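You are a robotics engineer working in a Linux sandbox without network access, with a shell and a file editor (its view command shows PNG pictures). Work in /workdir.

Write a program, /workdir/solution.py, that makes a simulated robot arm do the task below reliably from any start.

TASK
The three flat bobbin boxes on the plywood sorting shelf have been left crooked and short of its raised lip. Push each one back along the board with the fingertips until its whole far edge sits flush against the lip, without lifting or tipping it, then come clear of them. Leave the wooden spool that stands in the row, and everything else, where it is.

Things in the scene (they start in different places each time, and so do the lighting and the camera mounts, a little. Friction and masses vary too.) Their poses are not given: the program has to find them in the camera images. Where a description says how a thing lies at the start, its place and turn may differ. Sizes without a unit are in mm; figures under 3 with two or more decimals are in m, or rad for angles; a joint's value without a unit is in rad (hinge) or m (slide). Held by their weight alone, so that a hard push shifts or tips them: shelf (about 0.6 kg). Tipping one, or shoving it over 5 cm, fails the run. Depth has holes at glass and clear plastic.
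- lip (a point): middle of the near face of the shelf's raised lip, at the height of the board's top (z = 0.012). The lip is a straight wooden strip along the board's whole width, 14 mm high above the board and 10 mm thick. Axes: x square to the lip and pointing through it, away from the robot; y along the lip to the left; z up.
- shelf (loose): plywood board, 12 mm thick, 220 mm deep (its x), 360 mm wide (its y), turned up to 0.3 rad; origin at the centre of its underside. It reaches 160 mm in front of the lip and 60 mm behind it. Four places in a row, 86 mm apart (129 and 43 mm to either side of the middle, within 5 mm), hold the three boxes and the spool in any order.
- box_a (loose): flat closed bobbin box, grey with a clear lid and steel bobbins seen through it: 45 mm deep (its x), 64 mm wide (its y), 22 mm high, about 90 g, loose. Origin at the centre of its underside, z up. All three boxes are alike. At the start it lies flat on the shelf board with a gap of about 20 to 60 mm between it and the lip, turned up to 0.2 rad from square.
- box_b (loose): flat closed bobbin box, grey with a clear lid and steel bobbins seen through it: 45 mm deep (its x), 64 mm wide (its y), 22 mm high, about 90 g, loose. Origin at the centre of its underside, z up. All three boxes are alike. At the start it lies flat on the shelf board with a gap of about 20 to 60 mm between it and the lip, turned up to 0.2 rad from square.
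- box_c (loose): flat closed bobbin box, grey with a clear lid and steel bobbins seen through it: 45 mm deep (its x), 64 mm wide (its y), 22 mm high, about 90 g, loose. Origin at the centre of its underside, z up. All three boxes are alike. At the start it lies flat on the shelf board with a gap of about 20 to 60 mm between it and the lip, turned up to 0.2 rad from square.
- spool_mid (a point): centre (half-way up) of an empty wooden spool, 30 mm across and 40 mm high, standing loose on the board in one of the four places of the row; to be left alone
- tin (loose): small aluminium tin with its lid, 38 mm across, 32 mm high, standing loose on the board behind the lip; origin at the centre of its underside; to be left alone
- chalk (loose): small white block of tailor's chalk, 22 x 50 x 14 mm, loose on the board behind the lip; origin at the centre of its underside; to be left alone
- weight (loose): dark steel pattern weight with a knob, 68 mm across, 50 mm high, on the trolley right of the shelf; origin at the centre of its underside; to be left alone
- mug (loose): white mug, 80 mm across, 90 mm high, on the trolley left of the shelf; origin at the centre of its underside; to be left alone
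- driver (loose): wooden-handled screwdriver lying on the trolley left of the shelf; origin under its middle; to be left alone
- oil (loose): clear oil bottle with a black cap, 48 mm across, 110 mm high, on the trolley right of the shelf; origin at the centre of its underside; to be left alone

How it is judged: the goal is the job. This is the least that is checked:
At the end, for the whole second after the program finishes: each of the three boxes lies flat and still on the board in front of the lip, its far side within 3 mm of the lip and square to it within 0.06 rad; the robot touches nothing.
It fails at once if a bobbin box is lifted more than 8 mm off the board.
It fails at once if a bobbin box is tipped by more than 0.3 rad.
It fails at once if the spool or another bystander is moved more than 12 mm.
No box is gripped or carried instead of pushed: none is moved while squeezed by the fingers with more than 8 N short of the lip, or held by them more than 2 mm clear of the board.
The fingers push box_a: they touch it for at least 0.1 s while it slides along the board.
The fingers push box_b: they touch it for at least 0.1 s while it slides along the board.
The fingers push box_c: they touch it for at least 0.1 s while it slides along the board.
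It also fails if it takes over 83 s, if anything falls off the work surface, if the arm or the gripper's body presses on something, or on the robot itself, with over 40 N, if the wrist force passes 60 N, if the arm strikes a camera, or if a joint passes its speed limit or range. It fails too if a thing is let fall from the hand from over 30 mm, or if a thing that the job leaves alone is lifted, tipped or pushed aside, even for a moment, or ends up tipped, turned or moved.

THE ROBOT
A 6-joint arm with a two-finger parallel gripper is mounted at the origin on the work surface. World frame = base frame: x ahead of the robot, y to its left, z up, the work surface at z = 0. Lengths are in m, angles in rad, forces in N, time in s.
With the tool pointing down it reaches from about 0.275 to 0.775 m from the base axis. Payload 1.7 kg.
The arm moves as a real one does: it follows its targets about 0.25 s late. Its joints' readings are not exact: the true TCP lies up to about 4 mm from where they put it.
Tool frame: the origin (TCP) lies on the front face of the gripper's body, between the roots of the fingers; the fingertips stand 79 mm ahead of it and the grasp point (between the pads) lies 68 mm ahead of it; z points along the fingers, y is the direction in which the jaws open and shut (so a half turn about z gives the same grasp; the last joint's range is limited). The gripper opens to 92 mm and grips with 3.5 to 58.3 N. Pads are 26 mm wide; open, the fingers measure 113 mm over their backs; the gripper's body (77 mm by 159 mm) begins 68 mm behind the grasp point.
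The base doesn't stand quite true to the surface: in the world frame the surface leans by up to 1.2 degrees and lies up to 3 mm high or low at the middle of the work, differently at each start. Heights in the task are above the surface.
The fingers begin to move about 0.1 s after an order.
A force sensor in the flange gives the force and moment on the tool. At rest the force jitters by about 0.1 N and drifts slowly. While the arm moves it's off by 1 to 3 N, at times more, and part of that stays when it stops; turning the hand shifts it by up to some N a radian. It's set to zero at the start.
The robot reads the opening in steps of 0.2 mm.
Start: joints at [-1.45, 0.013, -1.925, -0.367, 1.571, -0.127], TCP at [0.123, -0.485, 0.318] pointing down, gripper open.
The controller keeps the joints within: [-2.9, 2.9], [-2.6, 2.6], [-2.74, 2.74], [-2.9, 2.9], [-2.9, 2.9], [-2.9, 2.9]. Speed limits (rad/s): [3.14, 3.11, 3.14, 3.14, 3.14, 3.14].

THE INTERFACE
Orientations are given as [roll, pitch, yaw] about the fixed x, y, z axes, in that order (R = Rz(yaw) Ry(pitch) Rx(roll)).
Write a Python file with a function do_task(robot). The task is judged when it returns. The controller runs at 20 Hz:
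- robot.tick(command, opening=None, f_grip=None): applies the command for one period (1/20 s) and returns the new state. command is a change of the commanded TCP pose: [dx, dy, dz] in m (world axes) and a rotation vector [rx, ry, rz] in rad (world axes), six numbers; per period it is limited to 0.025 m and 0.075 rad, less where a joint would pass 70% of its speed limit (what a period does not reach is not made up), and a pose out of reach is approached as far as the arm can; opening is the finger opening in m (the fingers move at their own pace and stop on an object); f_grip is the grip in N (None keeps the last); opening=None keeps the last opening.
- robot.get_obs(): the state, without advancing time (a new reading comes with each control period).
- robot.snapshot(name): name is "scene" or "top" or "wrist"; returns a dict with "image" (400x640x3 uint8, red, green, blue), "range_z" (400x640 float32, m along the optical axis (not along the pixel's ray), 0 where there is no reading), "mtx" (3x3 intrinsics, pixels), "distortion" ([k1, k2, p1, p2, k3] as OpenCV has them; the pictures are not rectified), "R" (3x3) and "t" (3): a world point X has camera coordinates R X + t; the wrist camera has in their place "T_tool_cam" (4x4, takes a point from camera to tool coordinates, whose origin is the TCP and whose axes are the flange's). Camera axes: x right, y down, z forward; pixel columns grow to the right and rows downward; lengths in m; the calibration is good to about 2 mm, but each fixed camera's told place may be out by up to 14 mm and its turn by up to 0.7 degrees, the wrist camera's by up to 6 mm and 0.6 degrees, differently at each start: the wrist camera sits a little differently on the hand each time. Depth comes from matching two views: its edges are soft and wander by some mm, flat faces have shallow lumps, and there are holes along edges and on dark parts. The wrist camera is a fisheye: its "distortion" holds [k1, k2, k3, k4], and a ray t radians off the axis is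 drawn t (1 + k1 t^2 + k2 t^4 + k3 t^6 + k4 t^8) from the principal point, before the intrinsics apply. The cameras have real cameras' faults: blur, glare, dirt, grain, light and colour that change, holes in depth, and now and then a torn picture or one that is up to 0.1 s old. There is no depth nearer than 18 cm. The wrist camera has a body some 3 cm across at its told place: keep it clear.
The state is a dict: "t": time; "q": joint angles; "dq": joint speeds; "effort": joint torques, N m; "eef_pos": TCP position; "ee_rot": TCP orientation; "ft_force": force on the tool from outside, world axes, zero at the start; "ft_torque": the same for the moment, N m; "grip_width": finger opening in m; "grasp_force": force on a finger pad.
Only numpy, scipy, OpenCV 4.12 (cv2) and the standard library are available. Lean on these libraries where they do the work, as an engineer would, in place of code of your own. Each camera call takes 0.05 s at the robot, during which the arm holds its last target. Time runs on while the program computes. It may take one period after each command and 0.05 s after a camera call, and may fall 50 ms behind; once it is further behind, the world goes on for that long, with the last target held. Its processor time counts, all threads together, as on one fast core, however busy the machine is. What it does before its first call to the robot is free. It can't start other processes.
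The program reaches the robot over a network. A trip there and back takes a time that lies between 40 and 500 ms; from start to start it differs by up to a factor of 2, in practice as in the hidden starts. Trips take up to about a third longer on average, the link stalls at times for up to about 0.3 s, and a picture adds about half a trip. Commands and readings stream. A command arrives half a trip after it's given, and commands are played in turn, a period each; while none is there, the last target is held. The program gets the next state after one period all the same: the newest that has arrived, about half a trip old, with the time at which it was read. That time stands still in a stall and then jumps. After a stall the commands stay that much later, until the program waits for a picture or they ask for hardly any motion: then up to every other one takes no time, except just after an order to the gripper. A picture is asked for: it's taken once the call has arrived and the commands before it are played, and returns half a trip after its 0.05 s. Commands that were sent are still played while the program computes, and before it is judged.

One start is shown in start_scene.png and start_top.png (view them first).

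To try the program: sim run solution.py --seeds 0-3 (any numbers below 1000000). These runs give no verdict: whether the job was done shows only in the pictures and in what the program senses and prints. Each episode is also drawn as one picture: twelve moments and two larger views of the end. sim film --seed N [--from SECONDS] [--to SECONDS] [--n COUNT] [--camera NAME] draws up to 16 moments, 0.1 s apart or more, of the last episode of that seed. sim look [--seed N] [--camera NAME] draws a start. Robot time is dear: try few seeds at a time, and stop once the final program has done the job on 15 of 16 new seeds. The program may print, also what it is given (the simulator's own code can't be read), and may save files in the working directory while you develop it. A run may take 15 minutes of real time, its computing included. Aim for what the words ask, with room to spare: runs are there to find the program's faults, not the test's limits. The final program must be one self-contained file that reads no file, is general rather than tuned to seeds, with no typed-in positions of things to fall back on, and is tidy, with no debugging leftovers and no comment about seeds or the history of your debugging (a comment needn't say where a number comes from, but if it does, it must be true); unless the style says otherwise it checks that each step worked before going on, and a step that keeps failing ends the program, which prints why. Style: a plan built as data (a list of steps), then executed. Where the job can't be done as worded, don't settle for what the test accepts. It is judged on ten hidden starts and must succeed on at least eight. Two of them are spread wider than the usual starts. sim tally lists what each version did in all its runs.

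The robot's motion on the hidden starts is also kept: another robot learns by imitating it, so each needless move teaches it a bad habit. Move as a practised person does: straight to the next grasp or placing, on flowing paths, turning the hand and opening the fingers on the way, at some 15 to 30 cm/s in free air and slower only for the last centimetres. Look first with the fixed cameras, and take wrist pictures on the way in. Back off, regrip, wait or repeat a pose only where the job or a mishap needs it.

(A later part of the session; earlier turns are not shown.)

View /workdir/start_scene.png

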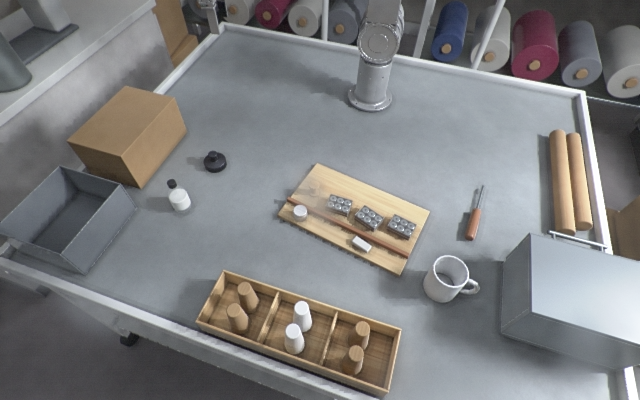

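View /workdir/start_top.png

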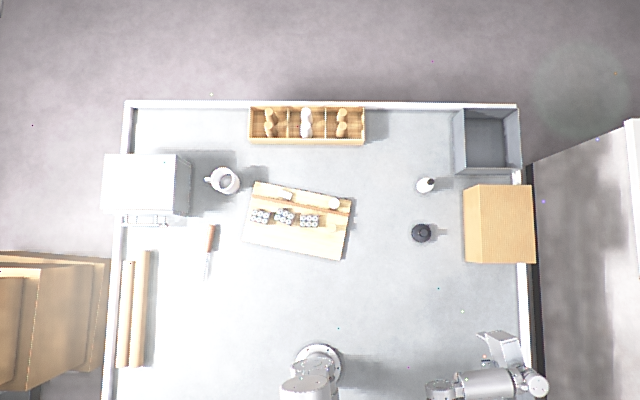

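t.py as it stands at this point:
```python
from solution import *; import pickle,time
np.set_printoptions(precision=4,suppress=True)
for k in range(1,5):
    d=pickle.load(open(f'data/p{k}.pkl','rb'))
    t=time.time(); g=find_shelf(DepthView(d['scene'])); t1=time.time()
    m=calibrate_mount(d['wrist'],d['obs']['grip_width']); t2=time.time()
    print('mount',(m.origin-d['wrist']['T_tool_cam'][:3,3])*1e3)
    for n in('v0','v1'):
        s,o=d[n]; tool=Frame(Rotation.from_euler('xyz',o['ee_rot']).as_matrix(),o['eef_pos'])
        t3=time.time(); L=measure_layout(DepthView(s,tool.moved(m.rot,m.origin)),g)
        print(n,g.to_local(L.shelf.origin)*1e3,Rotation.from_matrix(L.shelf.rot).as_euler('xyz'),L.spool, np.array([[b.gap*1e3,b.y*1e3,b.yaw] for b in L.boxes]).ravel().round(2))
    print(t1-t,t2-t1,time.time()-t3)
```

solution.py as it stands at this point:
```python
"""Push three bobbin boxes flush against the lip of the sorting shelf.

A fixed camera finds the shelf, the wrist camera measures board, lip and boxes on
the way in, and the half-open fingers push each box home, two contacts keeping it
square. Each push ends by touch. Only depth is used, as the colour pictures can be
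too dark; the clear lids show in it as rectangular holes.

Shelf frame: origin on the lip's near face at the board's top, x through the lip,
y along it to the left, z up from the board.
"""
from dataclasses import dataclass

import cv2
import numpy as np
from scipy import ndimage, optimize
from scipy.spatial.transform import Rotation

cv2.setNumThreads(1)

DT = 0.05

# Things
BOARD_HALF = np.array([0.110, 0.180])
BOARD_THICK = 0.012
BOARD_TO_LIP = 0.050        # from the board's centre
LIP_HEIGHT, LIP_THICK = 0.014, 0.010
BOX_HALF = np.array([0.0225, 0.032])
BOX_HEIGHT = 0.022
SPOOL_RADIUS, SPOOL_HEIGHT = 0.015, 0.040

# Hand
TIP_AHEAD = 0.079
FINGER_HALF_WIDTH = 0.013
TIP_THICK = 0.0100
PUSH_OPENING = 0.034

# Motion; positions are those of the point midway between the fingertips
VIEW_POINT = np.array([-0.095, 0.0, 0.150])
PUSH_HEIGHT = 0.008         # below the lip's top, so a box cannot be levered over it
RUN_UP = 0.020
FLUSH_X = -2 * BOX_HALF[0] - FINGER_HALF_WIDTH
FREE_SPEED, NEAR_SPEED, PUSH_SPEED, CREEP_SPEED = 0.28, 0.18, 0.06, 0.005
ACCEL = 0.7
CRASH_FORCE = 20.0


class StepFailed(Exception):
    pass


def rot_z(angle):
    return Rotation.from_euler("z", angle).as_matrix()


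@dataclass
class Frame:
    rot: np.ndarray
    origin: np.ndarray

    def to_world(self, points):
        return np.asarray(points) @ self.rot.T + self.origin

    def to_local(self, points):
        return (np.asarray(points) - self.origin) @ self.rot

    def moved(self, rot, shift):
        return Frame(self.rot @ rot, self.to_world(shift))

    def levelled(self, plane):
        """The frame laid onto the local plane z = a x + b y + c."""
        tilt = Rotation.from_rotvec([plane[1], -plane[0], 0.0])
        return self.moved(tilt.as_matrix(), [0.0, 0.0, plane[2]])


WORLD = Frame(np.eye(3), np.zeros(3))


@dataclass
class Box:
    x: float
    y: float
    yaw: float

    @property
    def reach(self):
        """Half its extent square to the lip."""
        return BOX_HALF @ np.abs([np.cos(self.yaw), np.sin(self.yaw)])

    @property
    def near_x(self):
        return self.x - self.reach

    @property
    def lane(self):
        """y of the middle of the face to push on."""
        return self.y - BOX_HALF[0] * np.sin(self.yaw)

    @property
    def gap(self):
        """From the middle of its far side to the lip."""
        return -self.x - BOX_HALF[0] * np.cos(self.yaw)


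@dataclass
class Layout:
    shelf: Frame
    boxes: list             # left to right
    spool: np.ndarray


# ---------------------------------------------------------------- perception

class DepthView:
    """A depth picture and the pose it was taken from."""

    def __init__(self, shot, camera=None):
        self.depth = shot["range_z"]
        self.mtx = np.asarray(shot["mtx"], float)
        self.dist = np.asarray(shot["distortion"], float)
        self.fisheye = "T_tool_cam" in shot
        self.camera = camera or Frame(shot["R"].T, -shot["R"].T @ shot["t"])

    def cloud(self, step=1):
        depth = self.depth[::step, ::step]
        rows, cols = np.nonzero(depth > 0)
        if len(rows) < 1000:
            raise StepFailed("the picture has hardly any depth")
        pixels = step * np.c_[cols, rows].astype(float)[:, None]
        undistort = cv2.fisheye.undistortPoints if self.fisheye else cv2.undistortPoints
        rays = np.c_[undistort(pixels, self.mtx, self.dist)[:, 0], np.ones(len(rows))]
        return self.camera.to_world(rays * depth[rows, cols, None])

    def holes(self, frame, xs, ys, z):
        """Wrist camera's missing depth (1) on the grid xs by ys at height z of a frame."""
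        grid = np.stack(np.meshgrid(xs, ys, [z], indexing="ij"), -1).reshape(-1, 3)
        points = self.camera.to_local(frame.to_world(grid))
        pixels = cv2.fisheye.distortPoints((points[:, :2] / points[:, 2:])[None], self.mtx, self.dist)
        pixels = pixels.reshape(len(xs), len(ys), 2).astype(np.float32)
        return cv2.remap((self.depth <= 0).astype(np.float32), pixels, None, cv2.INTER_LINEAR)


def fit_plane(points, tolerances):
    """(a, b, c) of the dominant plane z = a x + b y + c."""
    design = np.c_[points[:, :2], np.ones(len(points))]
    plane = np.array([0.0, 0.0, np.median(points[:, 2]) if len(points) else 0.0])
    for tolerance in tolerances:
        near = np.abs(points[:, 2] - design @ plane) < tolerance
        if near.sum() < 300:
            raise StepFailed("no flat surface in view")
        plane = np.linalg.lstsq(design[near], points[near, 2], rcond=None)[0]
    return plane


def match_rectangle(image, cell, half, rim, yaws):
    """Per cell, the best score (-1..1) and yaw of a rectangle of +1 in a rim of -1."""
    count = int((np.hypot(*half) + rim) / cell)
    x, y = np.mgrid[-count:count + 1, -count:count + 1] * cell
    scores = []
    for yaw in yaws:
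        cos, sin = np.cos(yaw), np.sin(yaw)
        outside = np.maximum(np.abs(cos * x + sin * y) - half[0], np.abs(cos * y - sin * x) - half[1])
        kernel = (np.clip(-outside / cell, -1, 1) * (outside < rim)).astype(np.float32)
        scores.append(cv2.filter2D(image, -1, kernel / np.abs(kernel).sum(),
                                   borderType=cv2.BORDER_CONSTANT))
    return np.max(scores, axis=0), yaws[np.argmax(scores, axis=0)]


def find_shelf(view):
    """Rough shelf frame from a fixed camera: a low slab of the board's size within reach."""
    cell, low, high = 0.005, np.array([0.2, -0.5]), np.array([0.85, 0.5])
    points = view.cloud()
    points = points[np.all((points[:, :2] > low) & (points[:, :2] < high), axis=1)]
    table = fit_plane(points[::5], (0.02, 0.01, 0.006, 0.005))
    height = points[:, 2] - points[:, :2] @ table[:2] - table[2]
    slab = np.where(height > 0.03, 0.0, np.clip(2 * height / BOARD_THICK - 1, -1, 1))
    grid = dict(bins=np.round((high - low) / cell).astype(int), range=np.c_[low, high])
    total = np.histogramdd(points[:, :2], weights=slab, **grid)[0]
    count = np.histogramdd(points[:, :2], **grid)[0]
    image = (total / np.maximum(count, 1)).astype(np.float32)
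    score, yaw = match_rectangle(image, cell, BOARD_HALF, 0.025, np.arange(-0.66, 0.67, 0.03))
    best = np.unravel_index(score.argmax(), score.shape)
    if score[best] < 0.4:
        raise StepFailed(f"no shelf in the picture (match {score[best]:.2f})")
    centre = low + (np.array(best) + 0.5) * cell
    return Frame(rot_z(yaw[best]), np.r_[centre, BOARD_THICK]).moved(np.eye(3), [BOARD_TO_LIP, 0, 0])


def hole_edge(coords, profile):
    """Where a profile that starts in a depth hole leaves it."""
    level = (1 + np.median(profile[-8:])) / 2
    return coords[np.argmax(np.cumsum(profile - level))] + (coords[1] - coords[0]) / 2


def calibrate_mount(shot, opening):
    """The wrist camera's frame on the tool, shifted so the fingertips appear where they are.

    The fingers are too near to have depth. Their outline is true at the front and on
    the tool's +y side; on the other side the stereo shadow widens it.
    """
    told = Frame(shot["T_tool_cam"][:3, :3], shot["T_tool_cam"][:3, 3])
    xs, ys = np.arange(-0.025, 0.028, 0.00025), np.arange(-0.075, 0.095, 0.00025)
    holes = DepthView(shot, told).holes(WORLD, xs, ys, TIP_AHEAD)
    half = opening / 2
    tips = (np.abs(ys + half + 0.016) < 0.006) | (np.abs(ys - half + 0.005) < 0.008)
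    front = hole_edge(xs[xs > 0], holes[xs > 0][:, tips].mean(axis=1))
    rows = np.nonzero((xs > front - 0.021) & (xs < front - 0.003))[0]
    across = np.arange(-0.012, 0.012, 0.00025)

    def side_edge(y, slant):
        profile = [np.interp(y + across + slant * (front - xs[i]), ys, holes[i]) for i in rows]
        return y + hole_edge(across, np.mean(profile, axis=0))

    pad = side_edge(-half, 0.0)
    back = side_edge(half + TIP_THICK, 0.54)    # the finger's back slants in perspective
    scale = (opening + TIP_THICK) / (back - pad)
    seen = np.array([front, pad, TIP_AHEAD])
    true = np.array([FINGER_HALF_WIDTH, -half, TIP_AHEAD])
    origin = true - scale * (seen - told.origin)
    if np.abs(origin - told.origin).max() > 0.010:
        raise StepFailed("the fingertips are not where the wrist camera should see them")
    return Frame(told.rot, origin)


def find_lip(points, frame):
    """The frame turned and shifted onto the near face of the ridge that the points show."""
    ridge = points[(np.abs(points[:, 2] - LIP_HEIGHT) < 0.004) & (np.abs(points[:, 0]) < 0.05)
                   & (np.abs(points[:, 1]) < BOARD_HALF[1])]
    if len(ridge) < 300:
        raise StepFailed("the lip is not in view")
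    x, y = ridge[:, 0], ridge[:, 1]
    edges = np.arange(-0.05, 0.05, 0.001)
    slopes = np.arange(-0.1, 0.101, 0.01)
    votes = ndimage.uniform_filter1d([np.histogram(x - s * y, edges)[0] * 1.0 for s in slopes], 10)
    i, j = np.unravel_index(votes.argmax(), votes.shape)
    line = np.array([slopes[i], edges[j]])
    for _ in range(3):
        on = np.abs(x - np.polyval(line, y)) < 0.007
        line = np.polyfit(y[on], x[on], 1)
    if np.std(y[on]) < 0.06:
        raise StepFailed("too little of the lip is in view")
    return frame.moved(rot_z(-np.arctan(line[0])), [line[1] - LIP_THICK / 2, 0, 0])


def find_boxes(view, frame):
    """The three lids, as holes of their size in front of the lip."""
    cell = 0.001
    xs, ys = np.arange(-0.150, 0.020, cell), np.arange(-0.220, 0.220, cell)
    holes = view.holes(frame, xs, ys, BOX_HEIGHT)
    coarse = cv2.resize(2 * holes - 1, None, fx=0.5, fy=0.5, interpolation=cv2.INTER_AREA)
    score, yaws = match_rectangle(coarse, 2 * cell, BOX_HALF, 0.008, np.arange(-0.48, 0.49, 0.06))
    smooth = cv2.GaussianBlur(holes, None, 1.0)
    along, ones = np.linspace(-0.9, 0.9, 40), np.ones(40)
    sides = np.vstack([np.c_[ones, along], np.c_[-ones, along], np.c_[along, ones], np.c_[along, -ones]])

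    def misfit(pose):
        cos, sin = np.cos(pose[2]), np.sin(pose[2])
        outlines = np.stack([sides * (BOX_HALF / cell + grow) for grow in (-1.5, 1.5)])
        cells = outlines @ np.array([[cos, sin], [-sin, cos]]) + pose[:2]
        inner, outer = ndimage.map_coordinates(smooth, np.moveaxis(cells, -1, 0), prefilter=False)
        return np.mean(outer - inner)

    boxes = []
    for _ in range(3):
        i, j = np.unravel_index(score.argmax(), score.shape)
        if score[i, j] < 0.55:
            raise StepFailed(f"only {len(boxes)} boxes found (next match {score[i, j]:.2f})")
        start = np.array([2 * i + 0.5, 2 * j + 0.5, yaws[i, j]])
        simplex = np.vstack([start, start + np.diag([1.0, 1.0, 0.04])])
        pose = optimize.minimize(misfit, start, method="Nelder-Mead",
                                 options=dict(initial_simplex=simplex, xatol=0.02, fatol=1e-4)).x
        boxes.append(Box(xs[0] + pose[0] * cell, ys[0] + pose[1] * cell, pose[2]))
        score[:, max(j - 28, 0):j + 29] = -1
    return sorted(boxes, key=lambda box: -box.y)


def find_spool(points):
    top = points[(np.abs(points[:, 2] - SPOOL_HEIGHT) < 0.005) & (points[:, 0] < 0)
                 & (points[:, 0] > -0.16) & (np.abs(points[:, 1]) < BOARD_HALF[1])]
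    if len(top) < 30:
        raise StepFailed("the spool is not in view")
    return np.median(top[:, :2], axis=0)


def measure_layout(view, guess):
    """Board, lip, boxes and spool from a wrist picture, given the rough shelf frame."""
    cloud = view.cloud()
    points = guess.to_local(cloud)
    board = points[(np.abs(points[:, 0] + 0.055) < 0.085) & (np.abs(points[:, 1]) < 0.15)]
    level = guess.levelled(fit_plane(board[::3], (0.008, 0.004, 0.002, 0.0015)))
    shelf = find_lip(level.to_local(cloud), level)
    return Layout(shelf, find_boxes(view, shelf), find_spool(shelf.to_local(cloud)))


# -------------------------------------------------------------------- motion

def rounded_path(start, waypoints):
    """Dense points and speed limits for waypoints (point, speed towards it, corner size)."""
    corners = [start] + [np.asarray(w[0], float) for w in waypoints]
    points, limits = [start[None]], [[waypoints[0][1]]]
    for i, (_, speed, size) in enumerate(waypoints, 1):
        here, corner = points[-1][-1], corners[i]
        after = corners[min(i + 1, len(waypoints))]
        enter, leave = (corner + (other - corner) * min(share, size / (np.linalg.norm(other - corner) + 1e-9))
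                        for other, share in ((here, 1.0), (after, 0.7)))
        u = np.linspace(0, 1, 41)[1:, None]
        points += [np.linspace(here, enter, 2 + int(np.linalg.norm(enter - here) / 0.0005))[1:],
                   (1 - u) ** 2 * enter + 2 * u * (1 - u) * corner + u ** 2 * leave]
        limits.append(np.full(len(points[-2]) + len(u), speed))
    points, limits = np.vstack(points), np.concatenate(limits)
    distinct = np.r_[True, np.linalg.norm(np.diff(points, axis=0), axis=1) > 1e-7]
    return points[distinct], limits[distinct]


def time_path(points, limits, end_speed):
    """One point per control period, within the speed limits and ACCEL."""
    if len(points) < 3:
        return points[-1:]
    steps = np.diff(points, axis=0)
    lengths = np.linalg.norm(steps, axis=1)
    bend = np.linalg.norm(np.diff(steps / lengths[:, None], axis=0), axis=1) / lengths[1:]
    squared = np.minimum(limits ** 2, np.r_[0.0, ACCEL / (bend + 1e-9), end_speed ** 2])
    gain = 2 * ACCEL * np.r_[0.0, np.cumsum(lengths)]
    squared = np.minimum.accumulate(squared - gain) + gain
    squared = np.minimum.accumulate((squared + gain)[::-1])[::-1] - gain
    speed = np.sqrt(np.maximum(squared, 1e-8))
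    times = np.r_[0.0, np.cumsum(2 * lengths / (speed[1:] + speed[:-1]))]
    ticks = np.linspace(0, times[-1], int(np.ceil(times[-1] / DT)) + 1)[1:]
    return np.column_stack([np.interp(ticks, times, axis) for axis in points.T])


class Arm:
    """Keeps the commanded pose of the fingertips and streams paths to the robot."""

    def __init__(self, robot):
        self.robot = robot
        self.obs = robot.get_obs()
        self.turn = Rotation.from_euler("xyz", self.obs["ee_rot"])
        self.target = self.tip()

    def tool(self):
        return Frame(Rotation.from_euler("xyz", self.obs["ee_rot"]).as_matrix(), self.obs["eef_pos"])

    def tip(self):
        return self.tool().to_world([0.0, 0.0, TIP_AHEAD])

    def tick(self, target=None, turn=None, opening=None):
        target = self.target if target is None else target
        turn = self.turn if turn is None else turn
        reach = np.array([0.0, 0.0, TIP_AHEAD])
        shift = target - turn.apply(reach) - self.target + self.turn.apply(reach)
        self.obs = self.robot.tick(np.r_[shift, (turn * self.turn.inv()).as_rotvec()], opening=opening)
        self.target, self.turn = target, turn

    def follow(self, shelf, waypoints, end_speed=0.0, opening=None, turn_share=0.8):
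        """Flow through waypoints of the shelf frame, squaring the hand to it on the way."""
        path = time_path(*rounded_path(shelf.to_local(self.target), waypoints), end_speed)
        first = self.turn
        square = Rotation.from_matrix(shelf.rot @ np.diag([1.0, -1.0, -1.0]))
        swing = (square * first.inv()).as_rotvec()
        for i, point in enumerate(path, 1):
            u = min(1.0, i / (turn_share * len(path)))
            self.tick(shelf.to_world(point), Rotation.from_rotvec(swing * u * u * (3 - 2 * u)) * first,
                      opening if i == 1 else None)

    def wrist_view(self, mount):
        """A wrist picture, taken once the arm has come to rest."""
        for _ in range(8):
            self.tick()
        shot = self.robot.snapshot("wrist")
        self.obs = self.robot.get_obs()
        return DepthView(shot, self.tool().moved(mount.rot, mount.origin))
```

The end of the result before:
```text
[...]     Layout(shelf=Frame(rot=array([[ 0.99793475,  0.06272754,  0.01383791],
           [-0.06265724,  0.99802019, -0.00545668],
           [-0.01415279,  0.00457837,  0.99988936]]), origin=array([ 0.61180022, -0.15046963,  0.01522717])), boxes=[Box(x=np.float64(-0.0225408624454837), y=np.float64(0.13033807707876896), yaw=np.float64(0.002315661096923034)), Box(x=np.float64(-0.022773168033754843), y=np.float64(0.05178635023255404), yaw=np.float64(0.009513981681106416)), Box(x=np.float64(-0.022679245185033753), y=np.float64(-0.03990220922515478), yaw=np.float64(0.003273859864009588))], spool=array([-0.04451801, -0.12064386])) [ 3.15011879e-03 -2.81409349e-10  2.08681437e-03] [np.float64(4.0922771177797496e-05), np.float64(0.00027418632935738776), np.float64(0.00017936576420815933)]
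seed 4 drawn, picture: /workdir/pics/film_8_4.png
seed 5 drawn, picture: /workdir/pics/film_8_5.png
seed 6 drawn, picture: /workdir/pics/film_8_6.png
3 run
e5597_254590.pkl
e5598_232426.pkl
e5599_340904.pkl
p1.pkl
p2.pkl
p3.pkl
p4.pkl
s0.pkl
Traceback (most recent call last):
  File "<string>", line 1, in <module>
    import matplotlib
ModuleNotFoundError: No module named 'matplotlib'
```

```bash
cd /workdir; cat > t.py <<'E'
from solution import *; import pickle,glob,sys
np.set_printoptions(precision=2,suppress=True,linewidth=200)
rows=[]
for f in sorted(glob.glob('data/e*')):
    d=pickle.load(open(f,'rb')); S=Frame(**d['S']); L=[l for l in d['log'] if l[0]!='go']
    T=np.array([S.to_local(l[1]) for l in L])*1e3; P=np.array([S.to_local(l[2]) for l in L])*1e3; F=np.array([l[3]['ft_force']@S.rot for l in L])
    W=1900;im=np.full((520,W,3),255,'u1'); xs=np.linspace(0,W,len(L))
    for v in range(-12,13): cv2.line(im,(0,260-v*20),(W,260-v*20),(120,)*3 if v%5==0 else (225,)*3)
    for y,c in((T[:,0]+58,(0,0,0)),(P[:,0]+58,(255,0,0)),(F[:,0],(0,0,255)),(F[:,2],(0,160,0)),(P[:,2],(200,0,200))):
        cv2.polylines(im,[np.c_[xs,260-np.clip(y,-14,14)*20].astype('i4')],False,c,2)
    rows.append(im)
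cv2.imwrite('d.png',np.vstack(rows))
E
python3 t.py
```

View /workdir/d.png

View /workdir/pics/film_8_6.png

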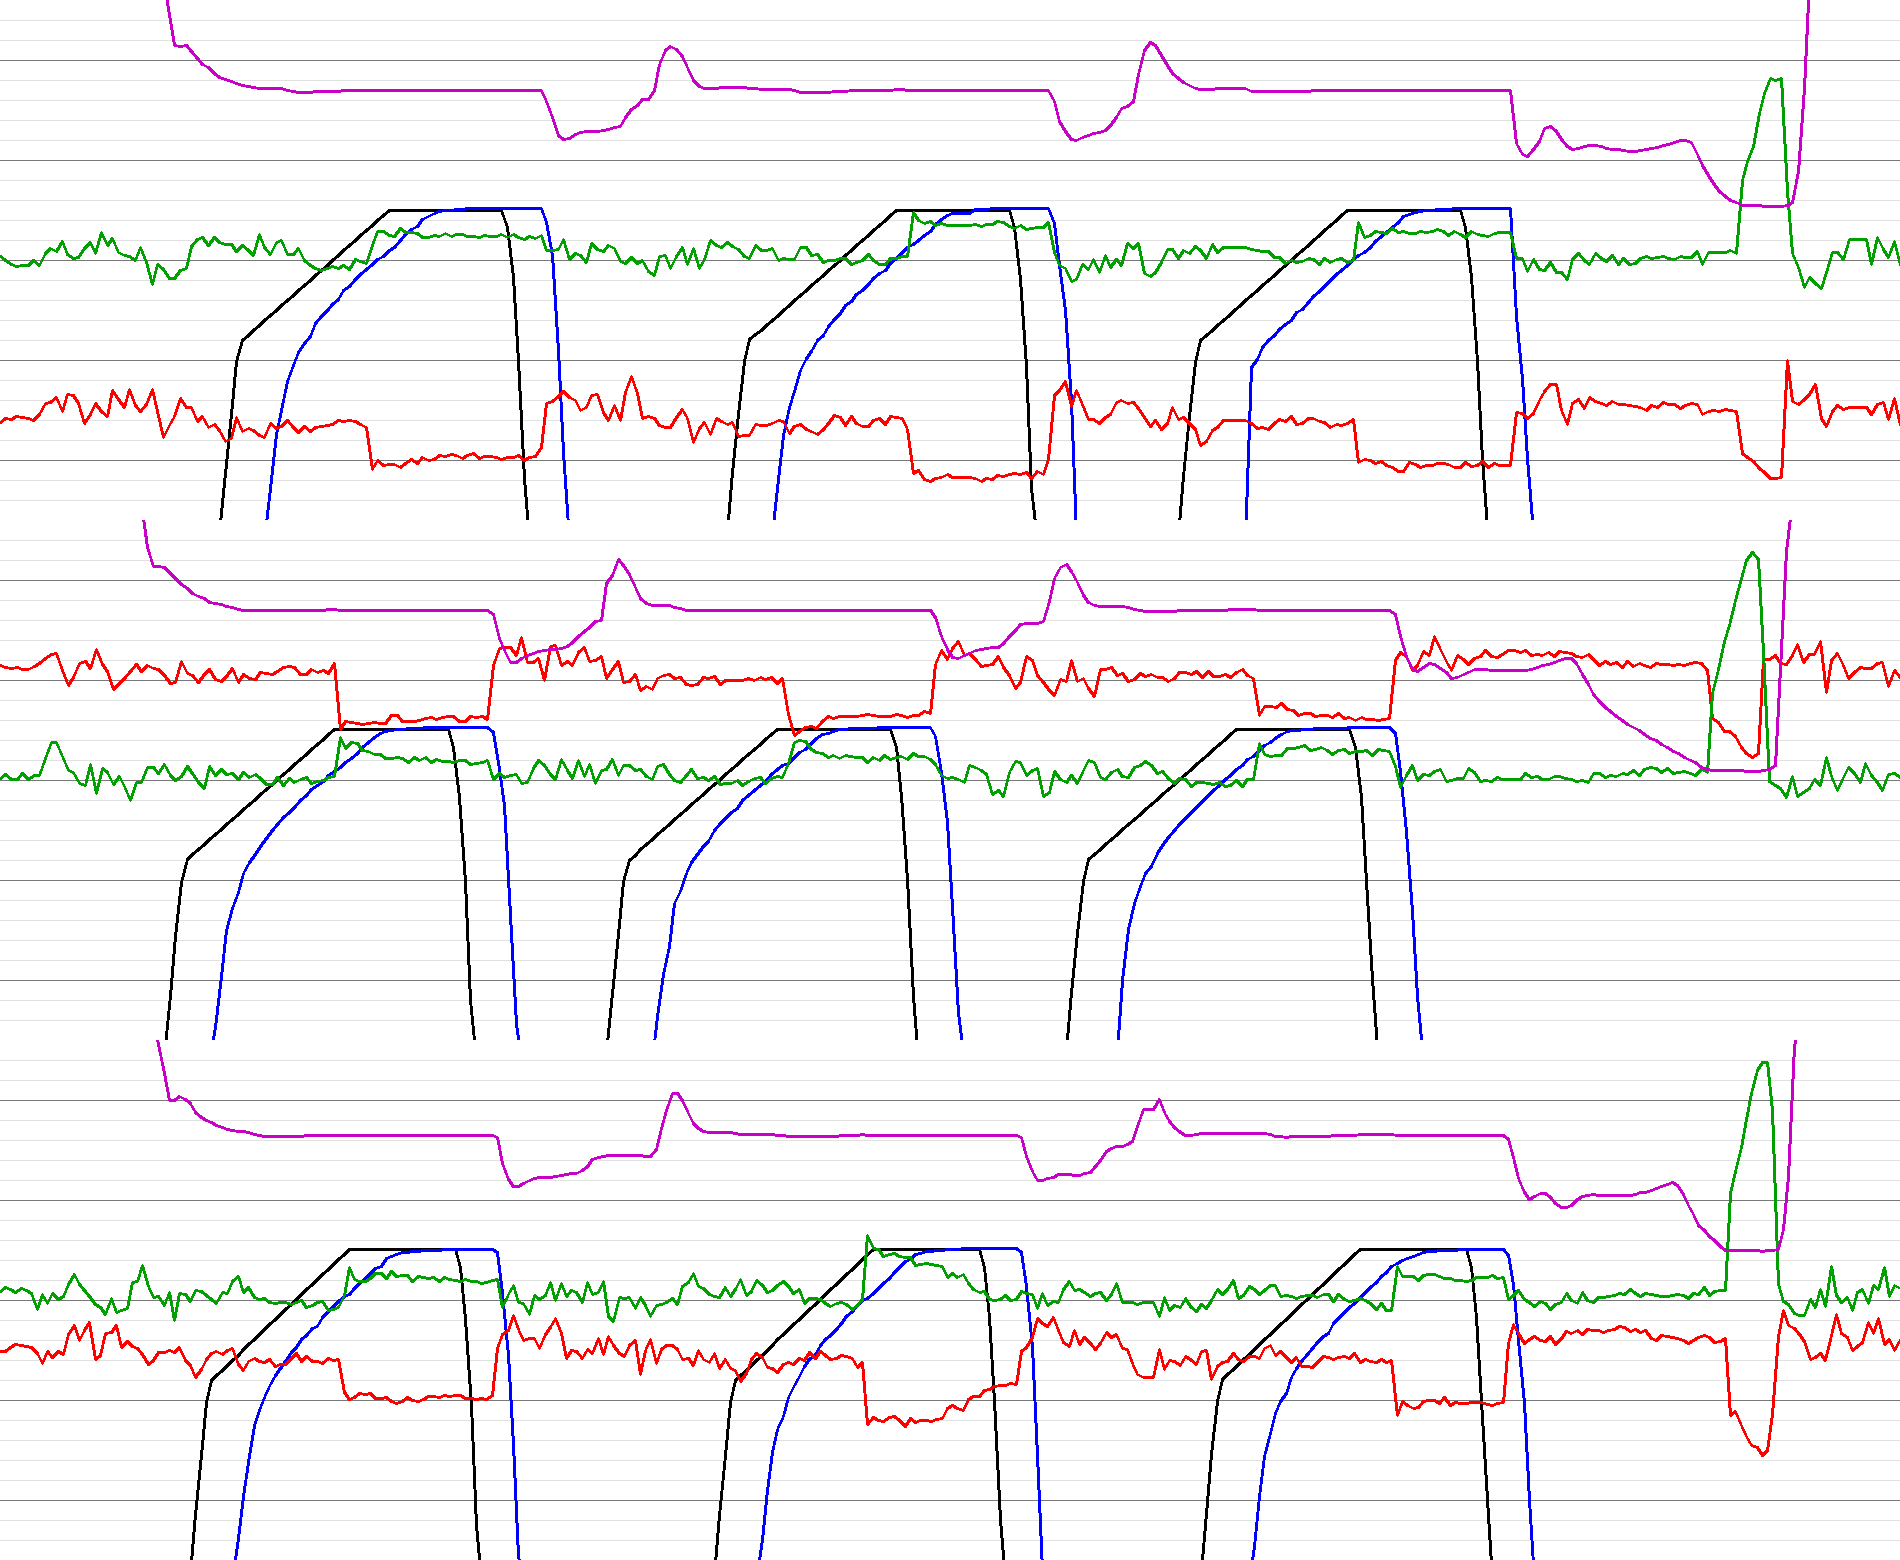

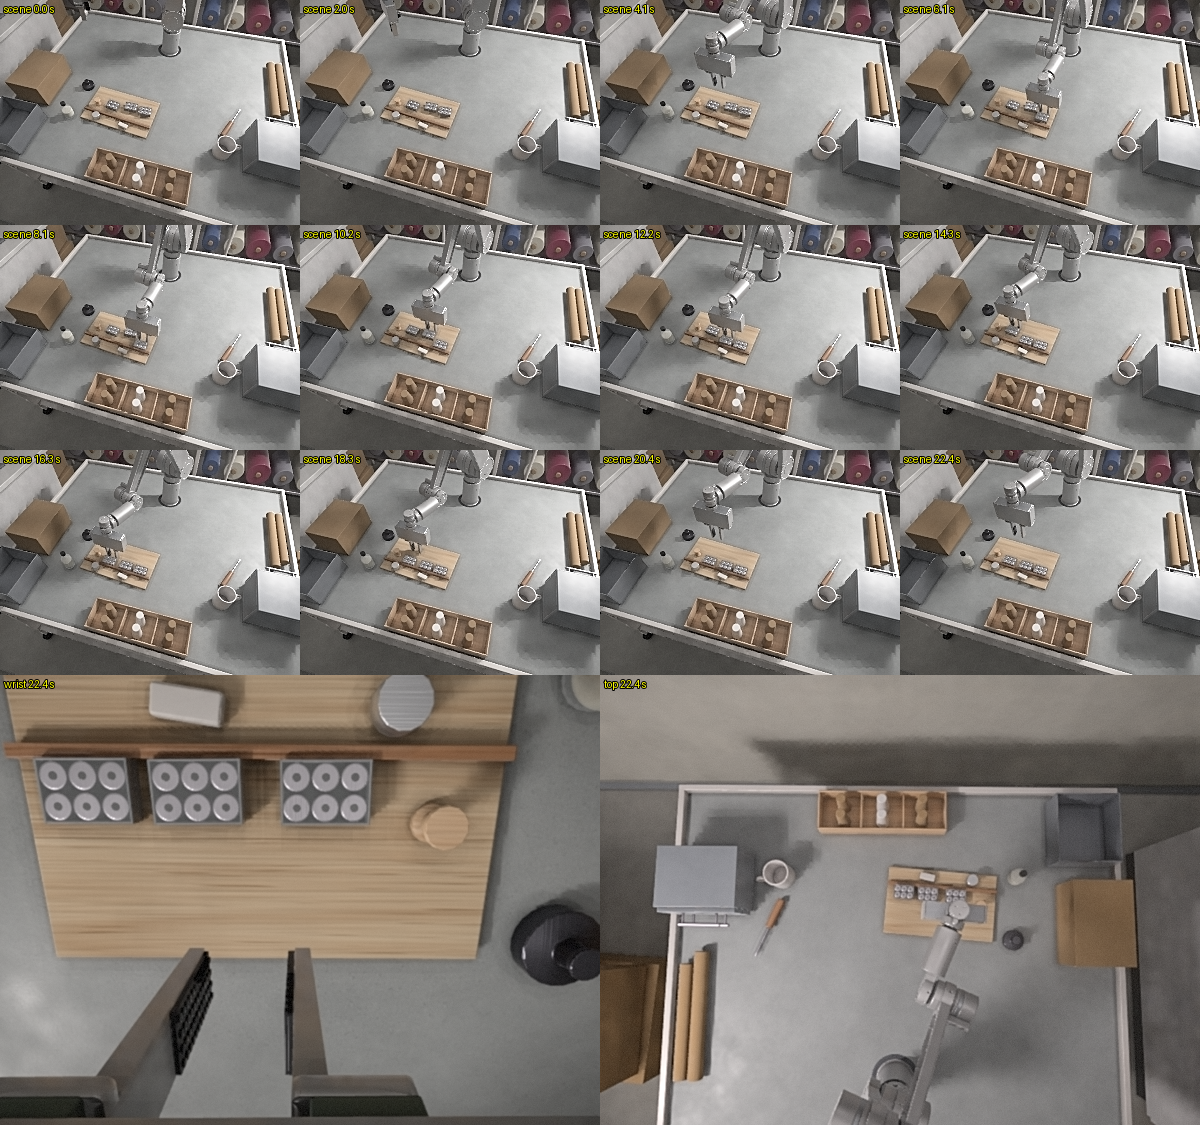

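```bash
cd /workdir; rm pics/look_*; for s in $(seq 10 57); do sim look --seed $s --camera top; done > looks.txt; python3 -c "
import cv2,numpy as np
im=[cv2.resize(cv2.imread(l.split()[-1])[130:300,180:480],None,fx=1.3,fy=1.3) for l in open('looks.txt')]
for i,a in enumerate(im): cv2.putText(a,str(i+10),(5,210),0,.6,(0,0,255),2)
cv2.imwrite('m.png',np.vstack([np.hstack(im[i:i+6]) for i in range(0,48,6)]))"
```

View /workdir/m.png

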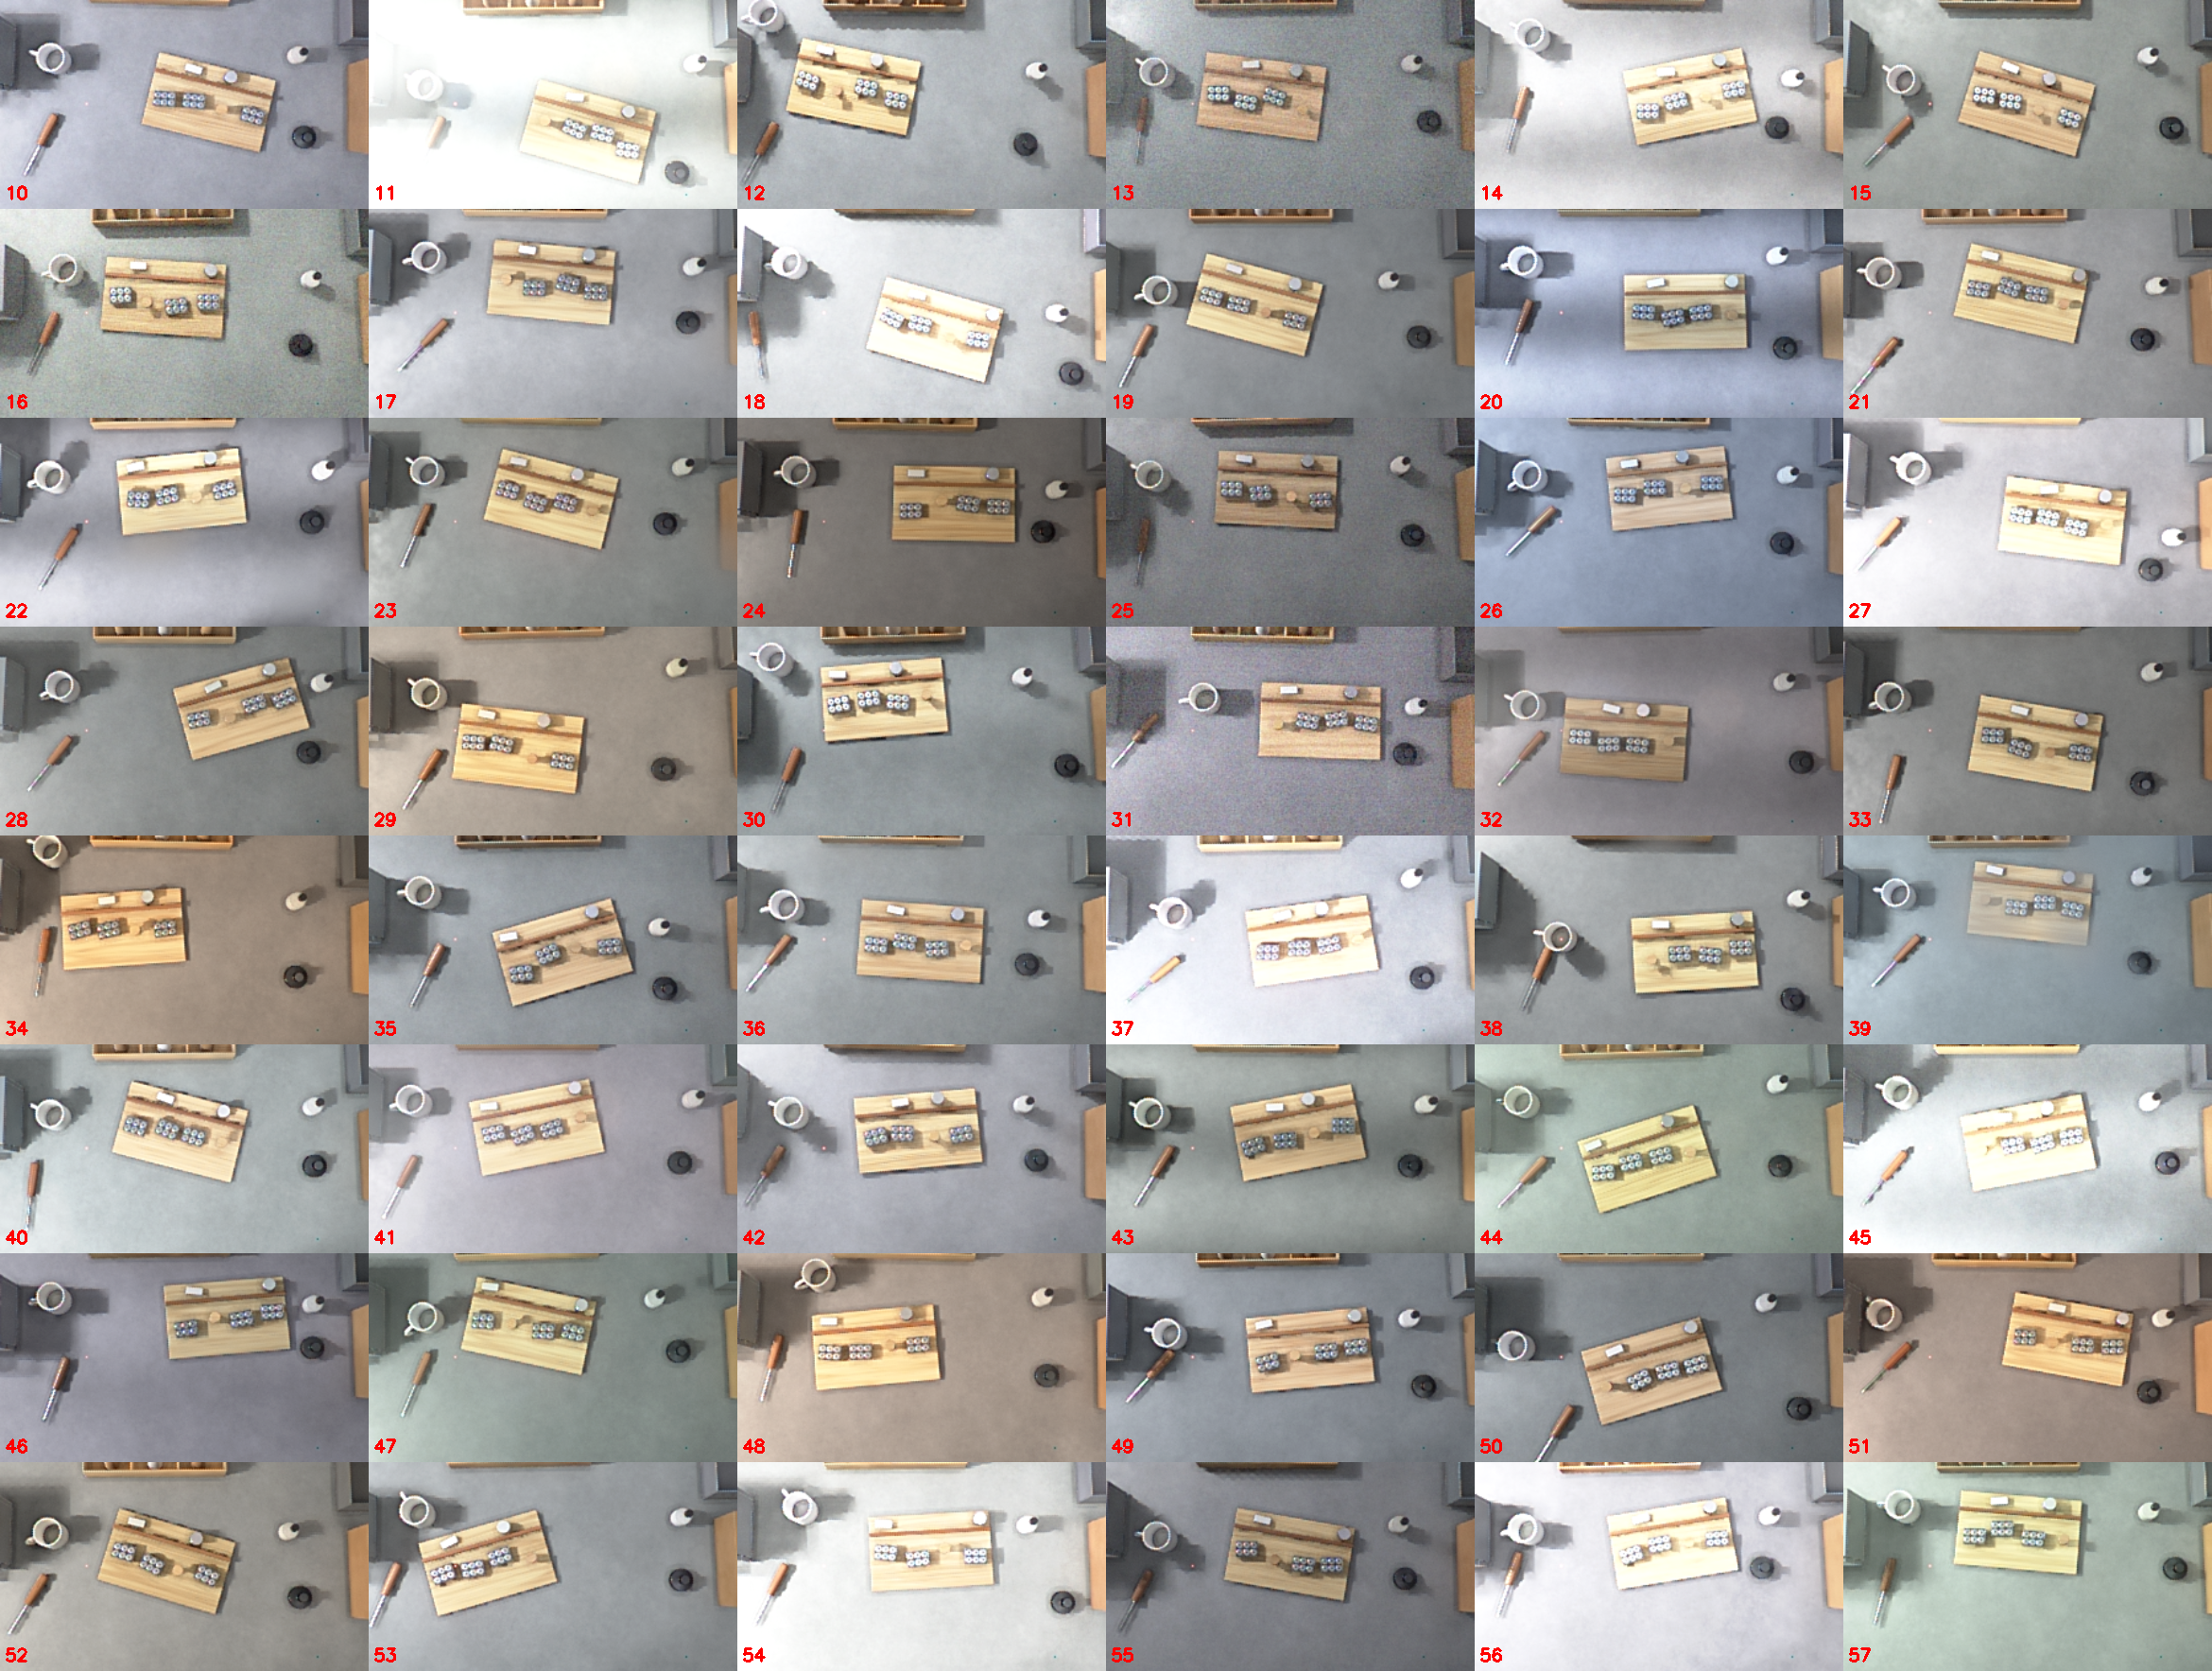

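```bash
cd /workdir; python3 - <<'E'
s=open('solution.py').read()
s=s[:s.index('class Arm:')]
s=s.replace('from dataclasses import dataclass\n','from dataclasses import dataclass\nfrom functools import partial\nfrom typing import Callable\n')
s=s.replace('SPOOL_RADIUS, SPOOL_HEIGHT = 0.015, 0.040\n','SPOOL_RADIUS, SPOOL_HEIGHT = 0.015, 0.040\nROW_PITCH = 0.086\n')
a=s.index('PUSH_HEIGHT ='); b=s.index('class StepFailed')
s=s[:a]+'''PUSH_HEIGHT = 0.009         # below the lip's top, so a box cannot be levered over it
CLEAR_HEIGHT = 0.060        # above everything on the board
RUN_UP = 0.020
FLUSH_X = -2 * BOX_HALF[0] - FINGER_HALF_WIDTH
FREE_SPEED, NEAR_SPEED, PUSH_SPEED = 0.28, 0.18, 0.06
ACCEL = 0.7
SETTLE_TICKS = 8

# Seating. A few newtons slide the shelf and the force reading comes late, so the
# hand creeps up to where the lip is expected and goes slower still beyond.
CREEP_SPEED, FEEL_SPEED = 0.005, 0.002
CREEP_LENGTH, OVERRUN = 0.003, 0.005
TOUCH_FORCE, EARLY_TOUCH_FORCE = 0.9, 1.5
CRASH_FORCE = 12.0

FLUSH_GAP, FLUSH_YAW = 0.0012, 0.03
TRIES = 3


'''+s[b:]
s=s.replace('''        return -self.x - BOX_HALF[0] * np.cos(self.yaw)
''','''        return -self.x - BOX_HALF[0] * np.cos(self.yaw)

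    @property
    def flush(self):
        return abs(self.gap) < FLUSH_GAP and abs(self.yaw) < FLUSH_YAW
''')
s=s.replace('''    level = (1 + np.median(profile[-8:])) / 2
''','''    level = 0.65 + 0.35 * np.median(profile[-8:])   # leans to the hole: stray holes only widen it
''')
s=s.replace('.max() > 0.010:','.max() > 0.012:')
s=s.replace('''    return Layout(shelf, find_boxes(view, shelf), find_spool(shelf.to_local(cloud)))
''','''    boxes, spool = find_boxes(view, shelf), find_spool(shelf.to_local(cloud))
    places = np.sort([box.y for box in boxes] + [spool[1]])
    if np.abs(np.diff(places) - ROW_PITCH).max() > 0.025:
        raise StepFailed("the boxes and the spool that were found do not form the row")
    return Layout(shelf, boxes, spool)
''')
s+='''class Arm:
    """Keeps the commanded pose of the fingertips and streams paths to the robot."""

    def __init__(self, robot):
        self.robot = robot
        self.obs = robot.get_obs()
        self.turn = Rotation.from_euler("xyz", self.obs["ee_rot"])
        self.target = self.tip()
        self.forces = [self.obs["ft_force"]]    # one per new reading

    def tool(self):
        return Frame(Rotation.from_euler("xyz", self.obs["ee_rot"]).as_matrix(), self.obs["eef_pos"])

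    def tip(self):
        return self.tool().to_world([0.0, 0.0, TIP_AHEAD])

    def tick(self, target, turn, opening=None):
        reach = np.array([0.0, 0.0, TIP_AHEAD])
        shift = (target - turn.apply(reach)) - (self.target - self.turn.apply(reach))
        obs = self.robot.tick(np.r_[shift, (turn * self.turn.inv()).as_rotvec()], opening=opening)
        if obs["t"] > self.obs["t"]:
            self.forces.append(obs["ft_force"])
        self.obs, self.target, self.turn = obs, target, turn

    def follow(self, shelf, waypoints, end_speed=0.0, opening=None, force_limit=np.inf):
        """Flow through waypoints of the shelf frame, squaring the hand to it on the way."""
        path = time_path(*rounded_path(shelf.to_local(self.target), waypoints), end_speed)
        first, rest_force = self.turn, self.forces[-1]
        square = Rotation.from_matrix(shelf.rot @ np.diag([1.0, -1.0, -1.0]))
        swing = (square * first.inv()).as_rotvec()
        for i, point in enumerate(path, 1):
            u = min(1.0, i / (0.8 * len(path)))
            turn = Rotation.from_rotvec(swing * u * u * (3 - 2 * u)) * first
            self.tick(shelf.to_world(point), turn, opening if i == 1 else None)
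            if np.linalg.norm(self.forces[-1] - rest_force) > force_limit:
                raise StepFailed("the hand ran into something")

    def seat(self, shelf, expected_x):
        """Creep on until the push force steps up; returns the fingertips' x there."""
        forward = shelf.rot[:, 0]
        while (ahead := shelf.to_local(self.target)[0] - expected_x) < OVERRUN:
            speed = CREEP_SPEED if ahead < 0 else FEEL_SPEED
            self.tick(self.target + forward * speed * DT, self.turn)
            x = shelf.to_local(self.tip())[0]
            load = -np.array(self.forces[-14:]) @ forward
            rise = load[-2:].min() - np.median(load[:-4])
            # The reading is rougher while the arm is still slowing down.
            threshold = TOUCH_FORCE if x > expected_x - 0.002 else EARLY_TOUCH_FORCE
            if x > expected_x - 2 * CREEP_LENGTH and rise > threshold:
                return x
        raise StepFailed("the box was not felt to meet the lip")

    def wrist_view(self, mount):
        """A wrist picture, taken once the arm has come to rest."""
        for _ in range(SETTLE_TICKS):
            self.tick(self.target, self.turn)
        shot = self.robot.snapshot("wrist")
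        self.obs = self.robot.get_obs()
        return DepthView(shot, self.tool().moved(mount.rot, mount.origin))


# ------------------------------------------------------------------- the job

class Job:
    """The steps' actions and what they know; each raises StepFailed if it did not work."""

    def __init__(self, robot):
        self.robot = robot
        self.arm = Arm(robot)
        self.cameras = ["scene", "top"]
        self.mount = self.shelf = self.layout = None
        self.contact_x = FLUSH_X

    def calibrate(self):
        self.mount = calibrate_mount(self.robot.snapshot("wrist"), self.arm.obs["grip_width"])

    def locate_shelf(self):
        self.shelf = find_shelf(DepthView(self.robot.snapshot(self.cameras[0])))

    def switch_camera(self):
        self.cameras.reverse()

    def way_out(self):
        """Waypoints that back the fingers off a box and lift them, if they are down."""
        if self.shelf is None:
            return []
        x, y, z = self.shelf.to_local(self.arm.target)
        if z > CLEAR_HEIGHT:
            return []
        return [((x - RUN_UP, y, z), NEAR_SPEED, 0.016), ((x - RUN_UP, y, CLEAR_HEIGHT), FREE_SPEED, 0.05)]

    def way_in(self, box):
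        """Waypoints to the start of a box's lane: from above, or round behind the row."""
        _, y, z = self.shelf.to_local(self.arm.target)
        behind = box.near_x - FINGER_HALF_WIDTH - RUN_UP
        if z > CLEAR_HEIGHT:
            first = ((behind, box.lane, CLEAR_HEIGHT), FREE_SPEED, 0.06)
        else:
            row = [(other.near_x, other.y) for other in self.layout.boxes]
            row.append((self.layout.spool[0] - SPOOL_RADIUS, self.layout.spool[1]))
            low, high = sorted([y, box.lane])
            behind = min([behind] + [near_x - FINGER_HALF_WIDTH - RUN_UP for near_x, place in row
                                     if low + ROW_PITCH / 2 < place < high - ROW_PITCH / 2])
            first = ((behind, y, PUSH_HEIGHT), NEAR_SPEED, 0.025)
        return [first, ((behind, box.lane, PUSH_HEIGHT), NEAR_SPEED, RUN_UP)]

    def survey(self):
        """Go to the view point, setting the fingers on the way, and measure the shelf."""
        if np.linalg.norm(self.shelf.to_local(self.arm.target) - VIEW_POINT) > 0.001:
            self.arm.follow(self.shelf, self.way_out() + [(VIEW_POINT, FREE_SPEED, 0.0)],
                            opening=PUSH_OPENING)
        self.layout = measure_layout(self.arm.wrist_view(self.mount), self.shelf)
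        self.shelf, self.contact_x = self.layout.shelf, FLUSH_X

    def push(self, index):
        box = self.layout.boxes[index]
        if box.flush:
            return
        stroke = ((self.contact_x - CREEP_LENGTH, box.lane, PUSH_HEIGHT), PUSH_SPEED, 0.0)
        self.arm.follow(self.shelf, self.way_in(box) + [stroke], CREEP_SPEED, force_limit=CRASH_FORCE)
        self.contact_x = self.arm.seat(self.shelf, self.contact_x)
        self.layout.boxes[index] = Box(-BOX_HALF[0], box.lane, 0.0)

    def push_remaining(self):
        for index in range(len(self.layout.boxes)):
            self.push(index)

    def inspect(self):
        self.survey()
        report = ", ".join(f"{1000 * box.gap:.1f} mm / {box.yaw:.3f} rad" for box in self.layout.boxes)
        if not all(box.flush for box in self.layout.boxes):
            raise StepFailed(f"not all boxes are flush: {report}")
        print(f"Done. Gap and turn of the boxes, left to right: {report}")

    def withdraw(self):
        if waypoints := self.way_out():
            self.arm.follow(self.shelf, waypoints)


@dataclass
class Step:
    name: str
    action: Callable
    recover: Callable = None    # runs before another try


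def make_plan(job):
    return [
        Step("locate the shelf", job.locate_shelf, job.switch_camera),
        Step("calibrate the wrist camera", job.calibrate),
        Step("measure the shelf on the way in", job.survey),
        Step("push the left box", partial(job.push, 0), job.survey),
        Step("push the middle box", partial(job.push, 1), job.survey),
        Step("push the right box", partial(job.push, 2), job.survey),
        Step("come clear and inspect", job.inspect, job.push_remaining),
    ]


def run_step(step):
    for attempt in range(TRIES):
        try:
            if attempt and step.recover:
                step.recover()
            step.action()
            return True
        except StepFailed as failure:
            print(f"Could not {step.name} (try {attempt + 1} of {TRIES}): {failure}")
    return False


def do_task(robot):
    job = Job(robot)
    for step in make_plan(job):
        if not run_step(step):
            job.withdraw()
            print(f"Stopped: could not {step.name}.")
            return
'''
open('solution.py','w').write(s)
E
cat > harness.txt <<'E'

import pickle as _p
_do=do_task; _log=[]; _shots=[]; _L=[]
def do_task(robot):
    class R:
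        def __getattr__(s,n): return getattr(robot,n)
        def snapshot(s,n):
            r=robot.snapshot(n); _shots.append((n,r,robot.get_obs())); return r
    tk=Arm.tick
    def tick(s,*a,**k): tk(s,*a,**k); _log.append((s.target.copy(),s.tip(),s.obs))
    Arm.tick=tick
    se=Arm.seat
    def seat(s,sh,e):
        x=se(s,sh,e); print('seat exp %.1f got %.1f cmd %.1f t %.1f'%((e-FLUSH_X)*1e3,(x-FLUSH_X)*1e3,(sh.to_local(s.target)[0]-FLUSH_X)*1e3,s.obs['t'])); return x
    Arm.seat=seat
    global measure_layout
    ml=measure_layout
    def measure_layout(v,g):
        L=ml(v,g); _L.append(L.shelf.__dict__); print('layout',(g.to_local(L.shelf.origin)*1e3).round(1),[(round(float(b.gap)*1e3,1),round(float(b.y)*1e3),round(float(b.yaw),2)) for b in L.boxes],(L.spool*1e3).round(1)); return L
    _do(R())
    _p.dump(dict(log=_log,shots=_shots,L=_L),open(f"data/r{np.random.default_rng().integers(1e6)}.pkl",'wb'))
E
cat solution.py harness.txt > probe.py; for s in 11 28 46; do sim run probe.py --seeds $s; done; sim tally
```

```text
seed 11: ran (16.13 s, 0.33 s of it while the program computed)
  peaks (forces smoothed over 0.04 s; joint_speed as a share of its limit): {'wrist_N': 4.74, 'joint_speed': 0.38}
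  printed:
    layout [ 5.2  0.  -0.4] [(33.4, 54, -0.14), (23.7, -29, -0.0), (50.1, -112, 0.12)] [-54.9 141. ]
    seat exp 0.0 got -0.1 cmd 1.4 t 6.4
    seat exp -0.1 got 0.1 cmd 1.4 t 9.2
    seat exp 0.1 got 0.5 cmd 1.8 t 12.7
    layout [ 1.5 -0.   1.8] [(0.1, 59, 0.0), (-0.1, -29, -0.0), (-0.1, -113, -0.0)] [-54.8 143.3]
    Done. Gap and turn of the boxes, left to right: 0.1 mm / 0.003 rad, -0.1 mm / -0.001 rad, -0.1 mm / -0.001 rad
seed 11 drawn, picture: /workdir/pics/film_9_11.png
1 run
seed 28: ran (16.08 s, 0.17 s of it while the program computed)
  peaks (forces smoothed over 0.04 s; joint_speed as a share of its limit): {'wrist_N': 3.56, 'joint_speed': 0.24}
  printed:
    layout [5.5 0.  7.2] [(27.9, 115, -0.08), (26.4, -53, 0.07), (35.1, -144, 0.18)] [-70.1  27.7]
    seat exp 0.0 got -0.5 cmd 0.8 t 6.3
    seat exp -0.5 got -1.6 cmd 0.2 t 9.4
    seat exp -1.6 got -1.2 cmd -0.2 t 12.5
    layout [1.7 0.  0.7] [(0.2, 117, -0.0), (-0.0, -53, -0.0), (0.0, -145, -0.0)] [-70.1  27.8]
    Done. Gap and turn of the boxes, left to right: 0.2 mm / -0.003 rad, -0.0 mm / -0.004 rad, 0.0 mm / -0.004 rad
seed 28 drawn, picture: /workdir/pics/film_10_28.png
1 run
seed 46: ran (17.51 s, 0.35 s of it while the program computed)
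  peaks (forces smoothed over 0.04 s; joint_speed as a share of its limit): {'wrist_N': 3.57, 'joint_speed': 0.23}
  printed:
    layout [1.5 0.  3.4] [(52.6, 128, 0.11), (38.0, -37, 0.11), (24.1, -130, 0.0)] [-50.4  41.2]
    seat exp 0.0 got 0.7 cmd 1.9 t 7.6
    seat exp 0.7 got -1.1 cmd 1.3 t 10.7
    seat exp -1.1 got 0.1 cmd 1.3 t 14.1
    layout [1.  0.  0.5] [(-0.0, 130, 0.01), (-0.0, -36, -0.0), (0.0, -126, -0.0)] [-50.   44.6]
    Done. Gap and turn of the boxes, left to right: -0.0 mm / 0.006 rad, -0.0 mm / -0.005 rad, 0.0 mm / -0.000 rad
seed 46 drawn, picture: /workdir/pics/film_11_46.png
1 run
version 1, probe.py: 1 runs, on seeds 0; peak wrist force 0 N, highest fall 0 mm, largest shift of a thing to be left alone 0 mm
version 2, probe.py: 4 runs, on seeds 0-3; peak wrist force 1 N, highest fall 0 mm, largest shift of a thing to be left alone 0 mm
version 3, probe.py: 3 runs, on seeds 4-6; peak wrist force 12 N, highest fall 0 mm, largest shift of a thing to be left alone 6 mm
version 4, probe.py: 3 runs, on seeds 11,28,46; peak wrist force 5 N, highest fall 0 mm, largest shift of a thing to be left alone 4 mm
The program as it stands hasn't run.
```

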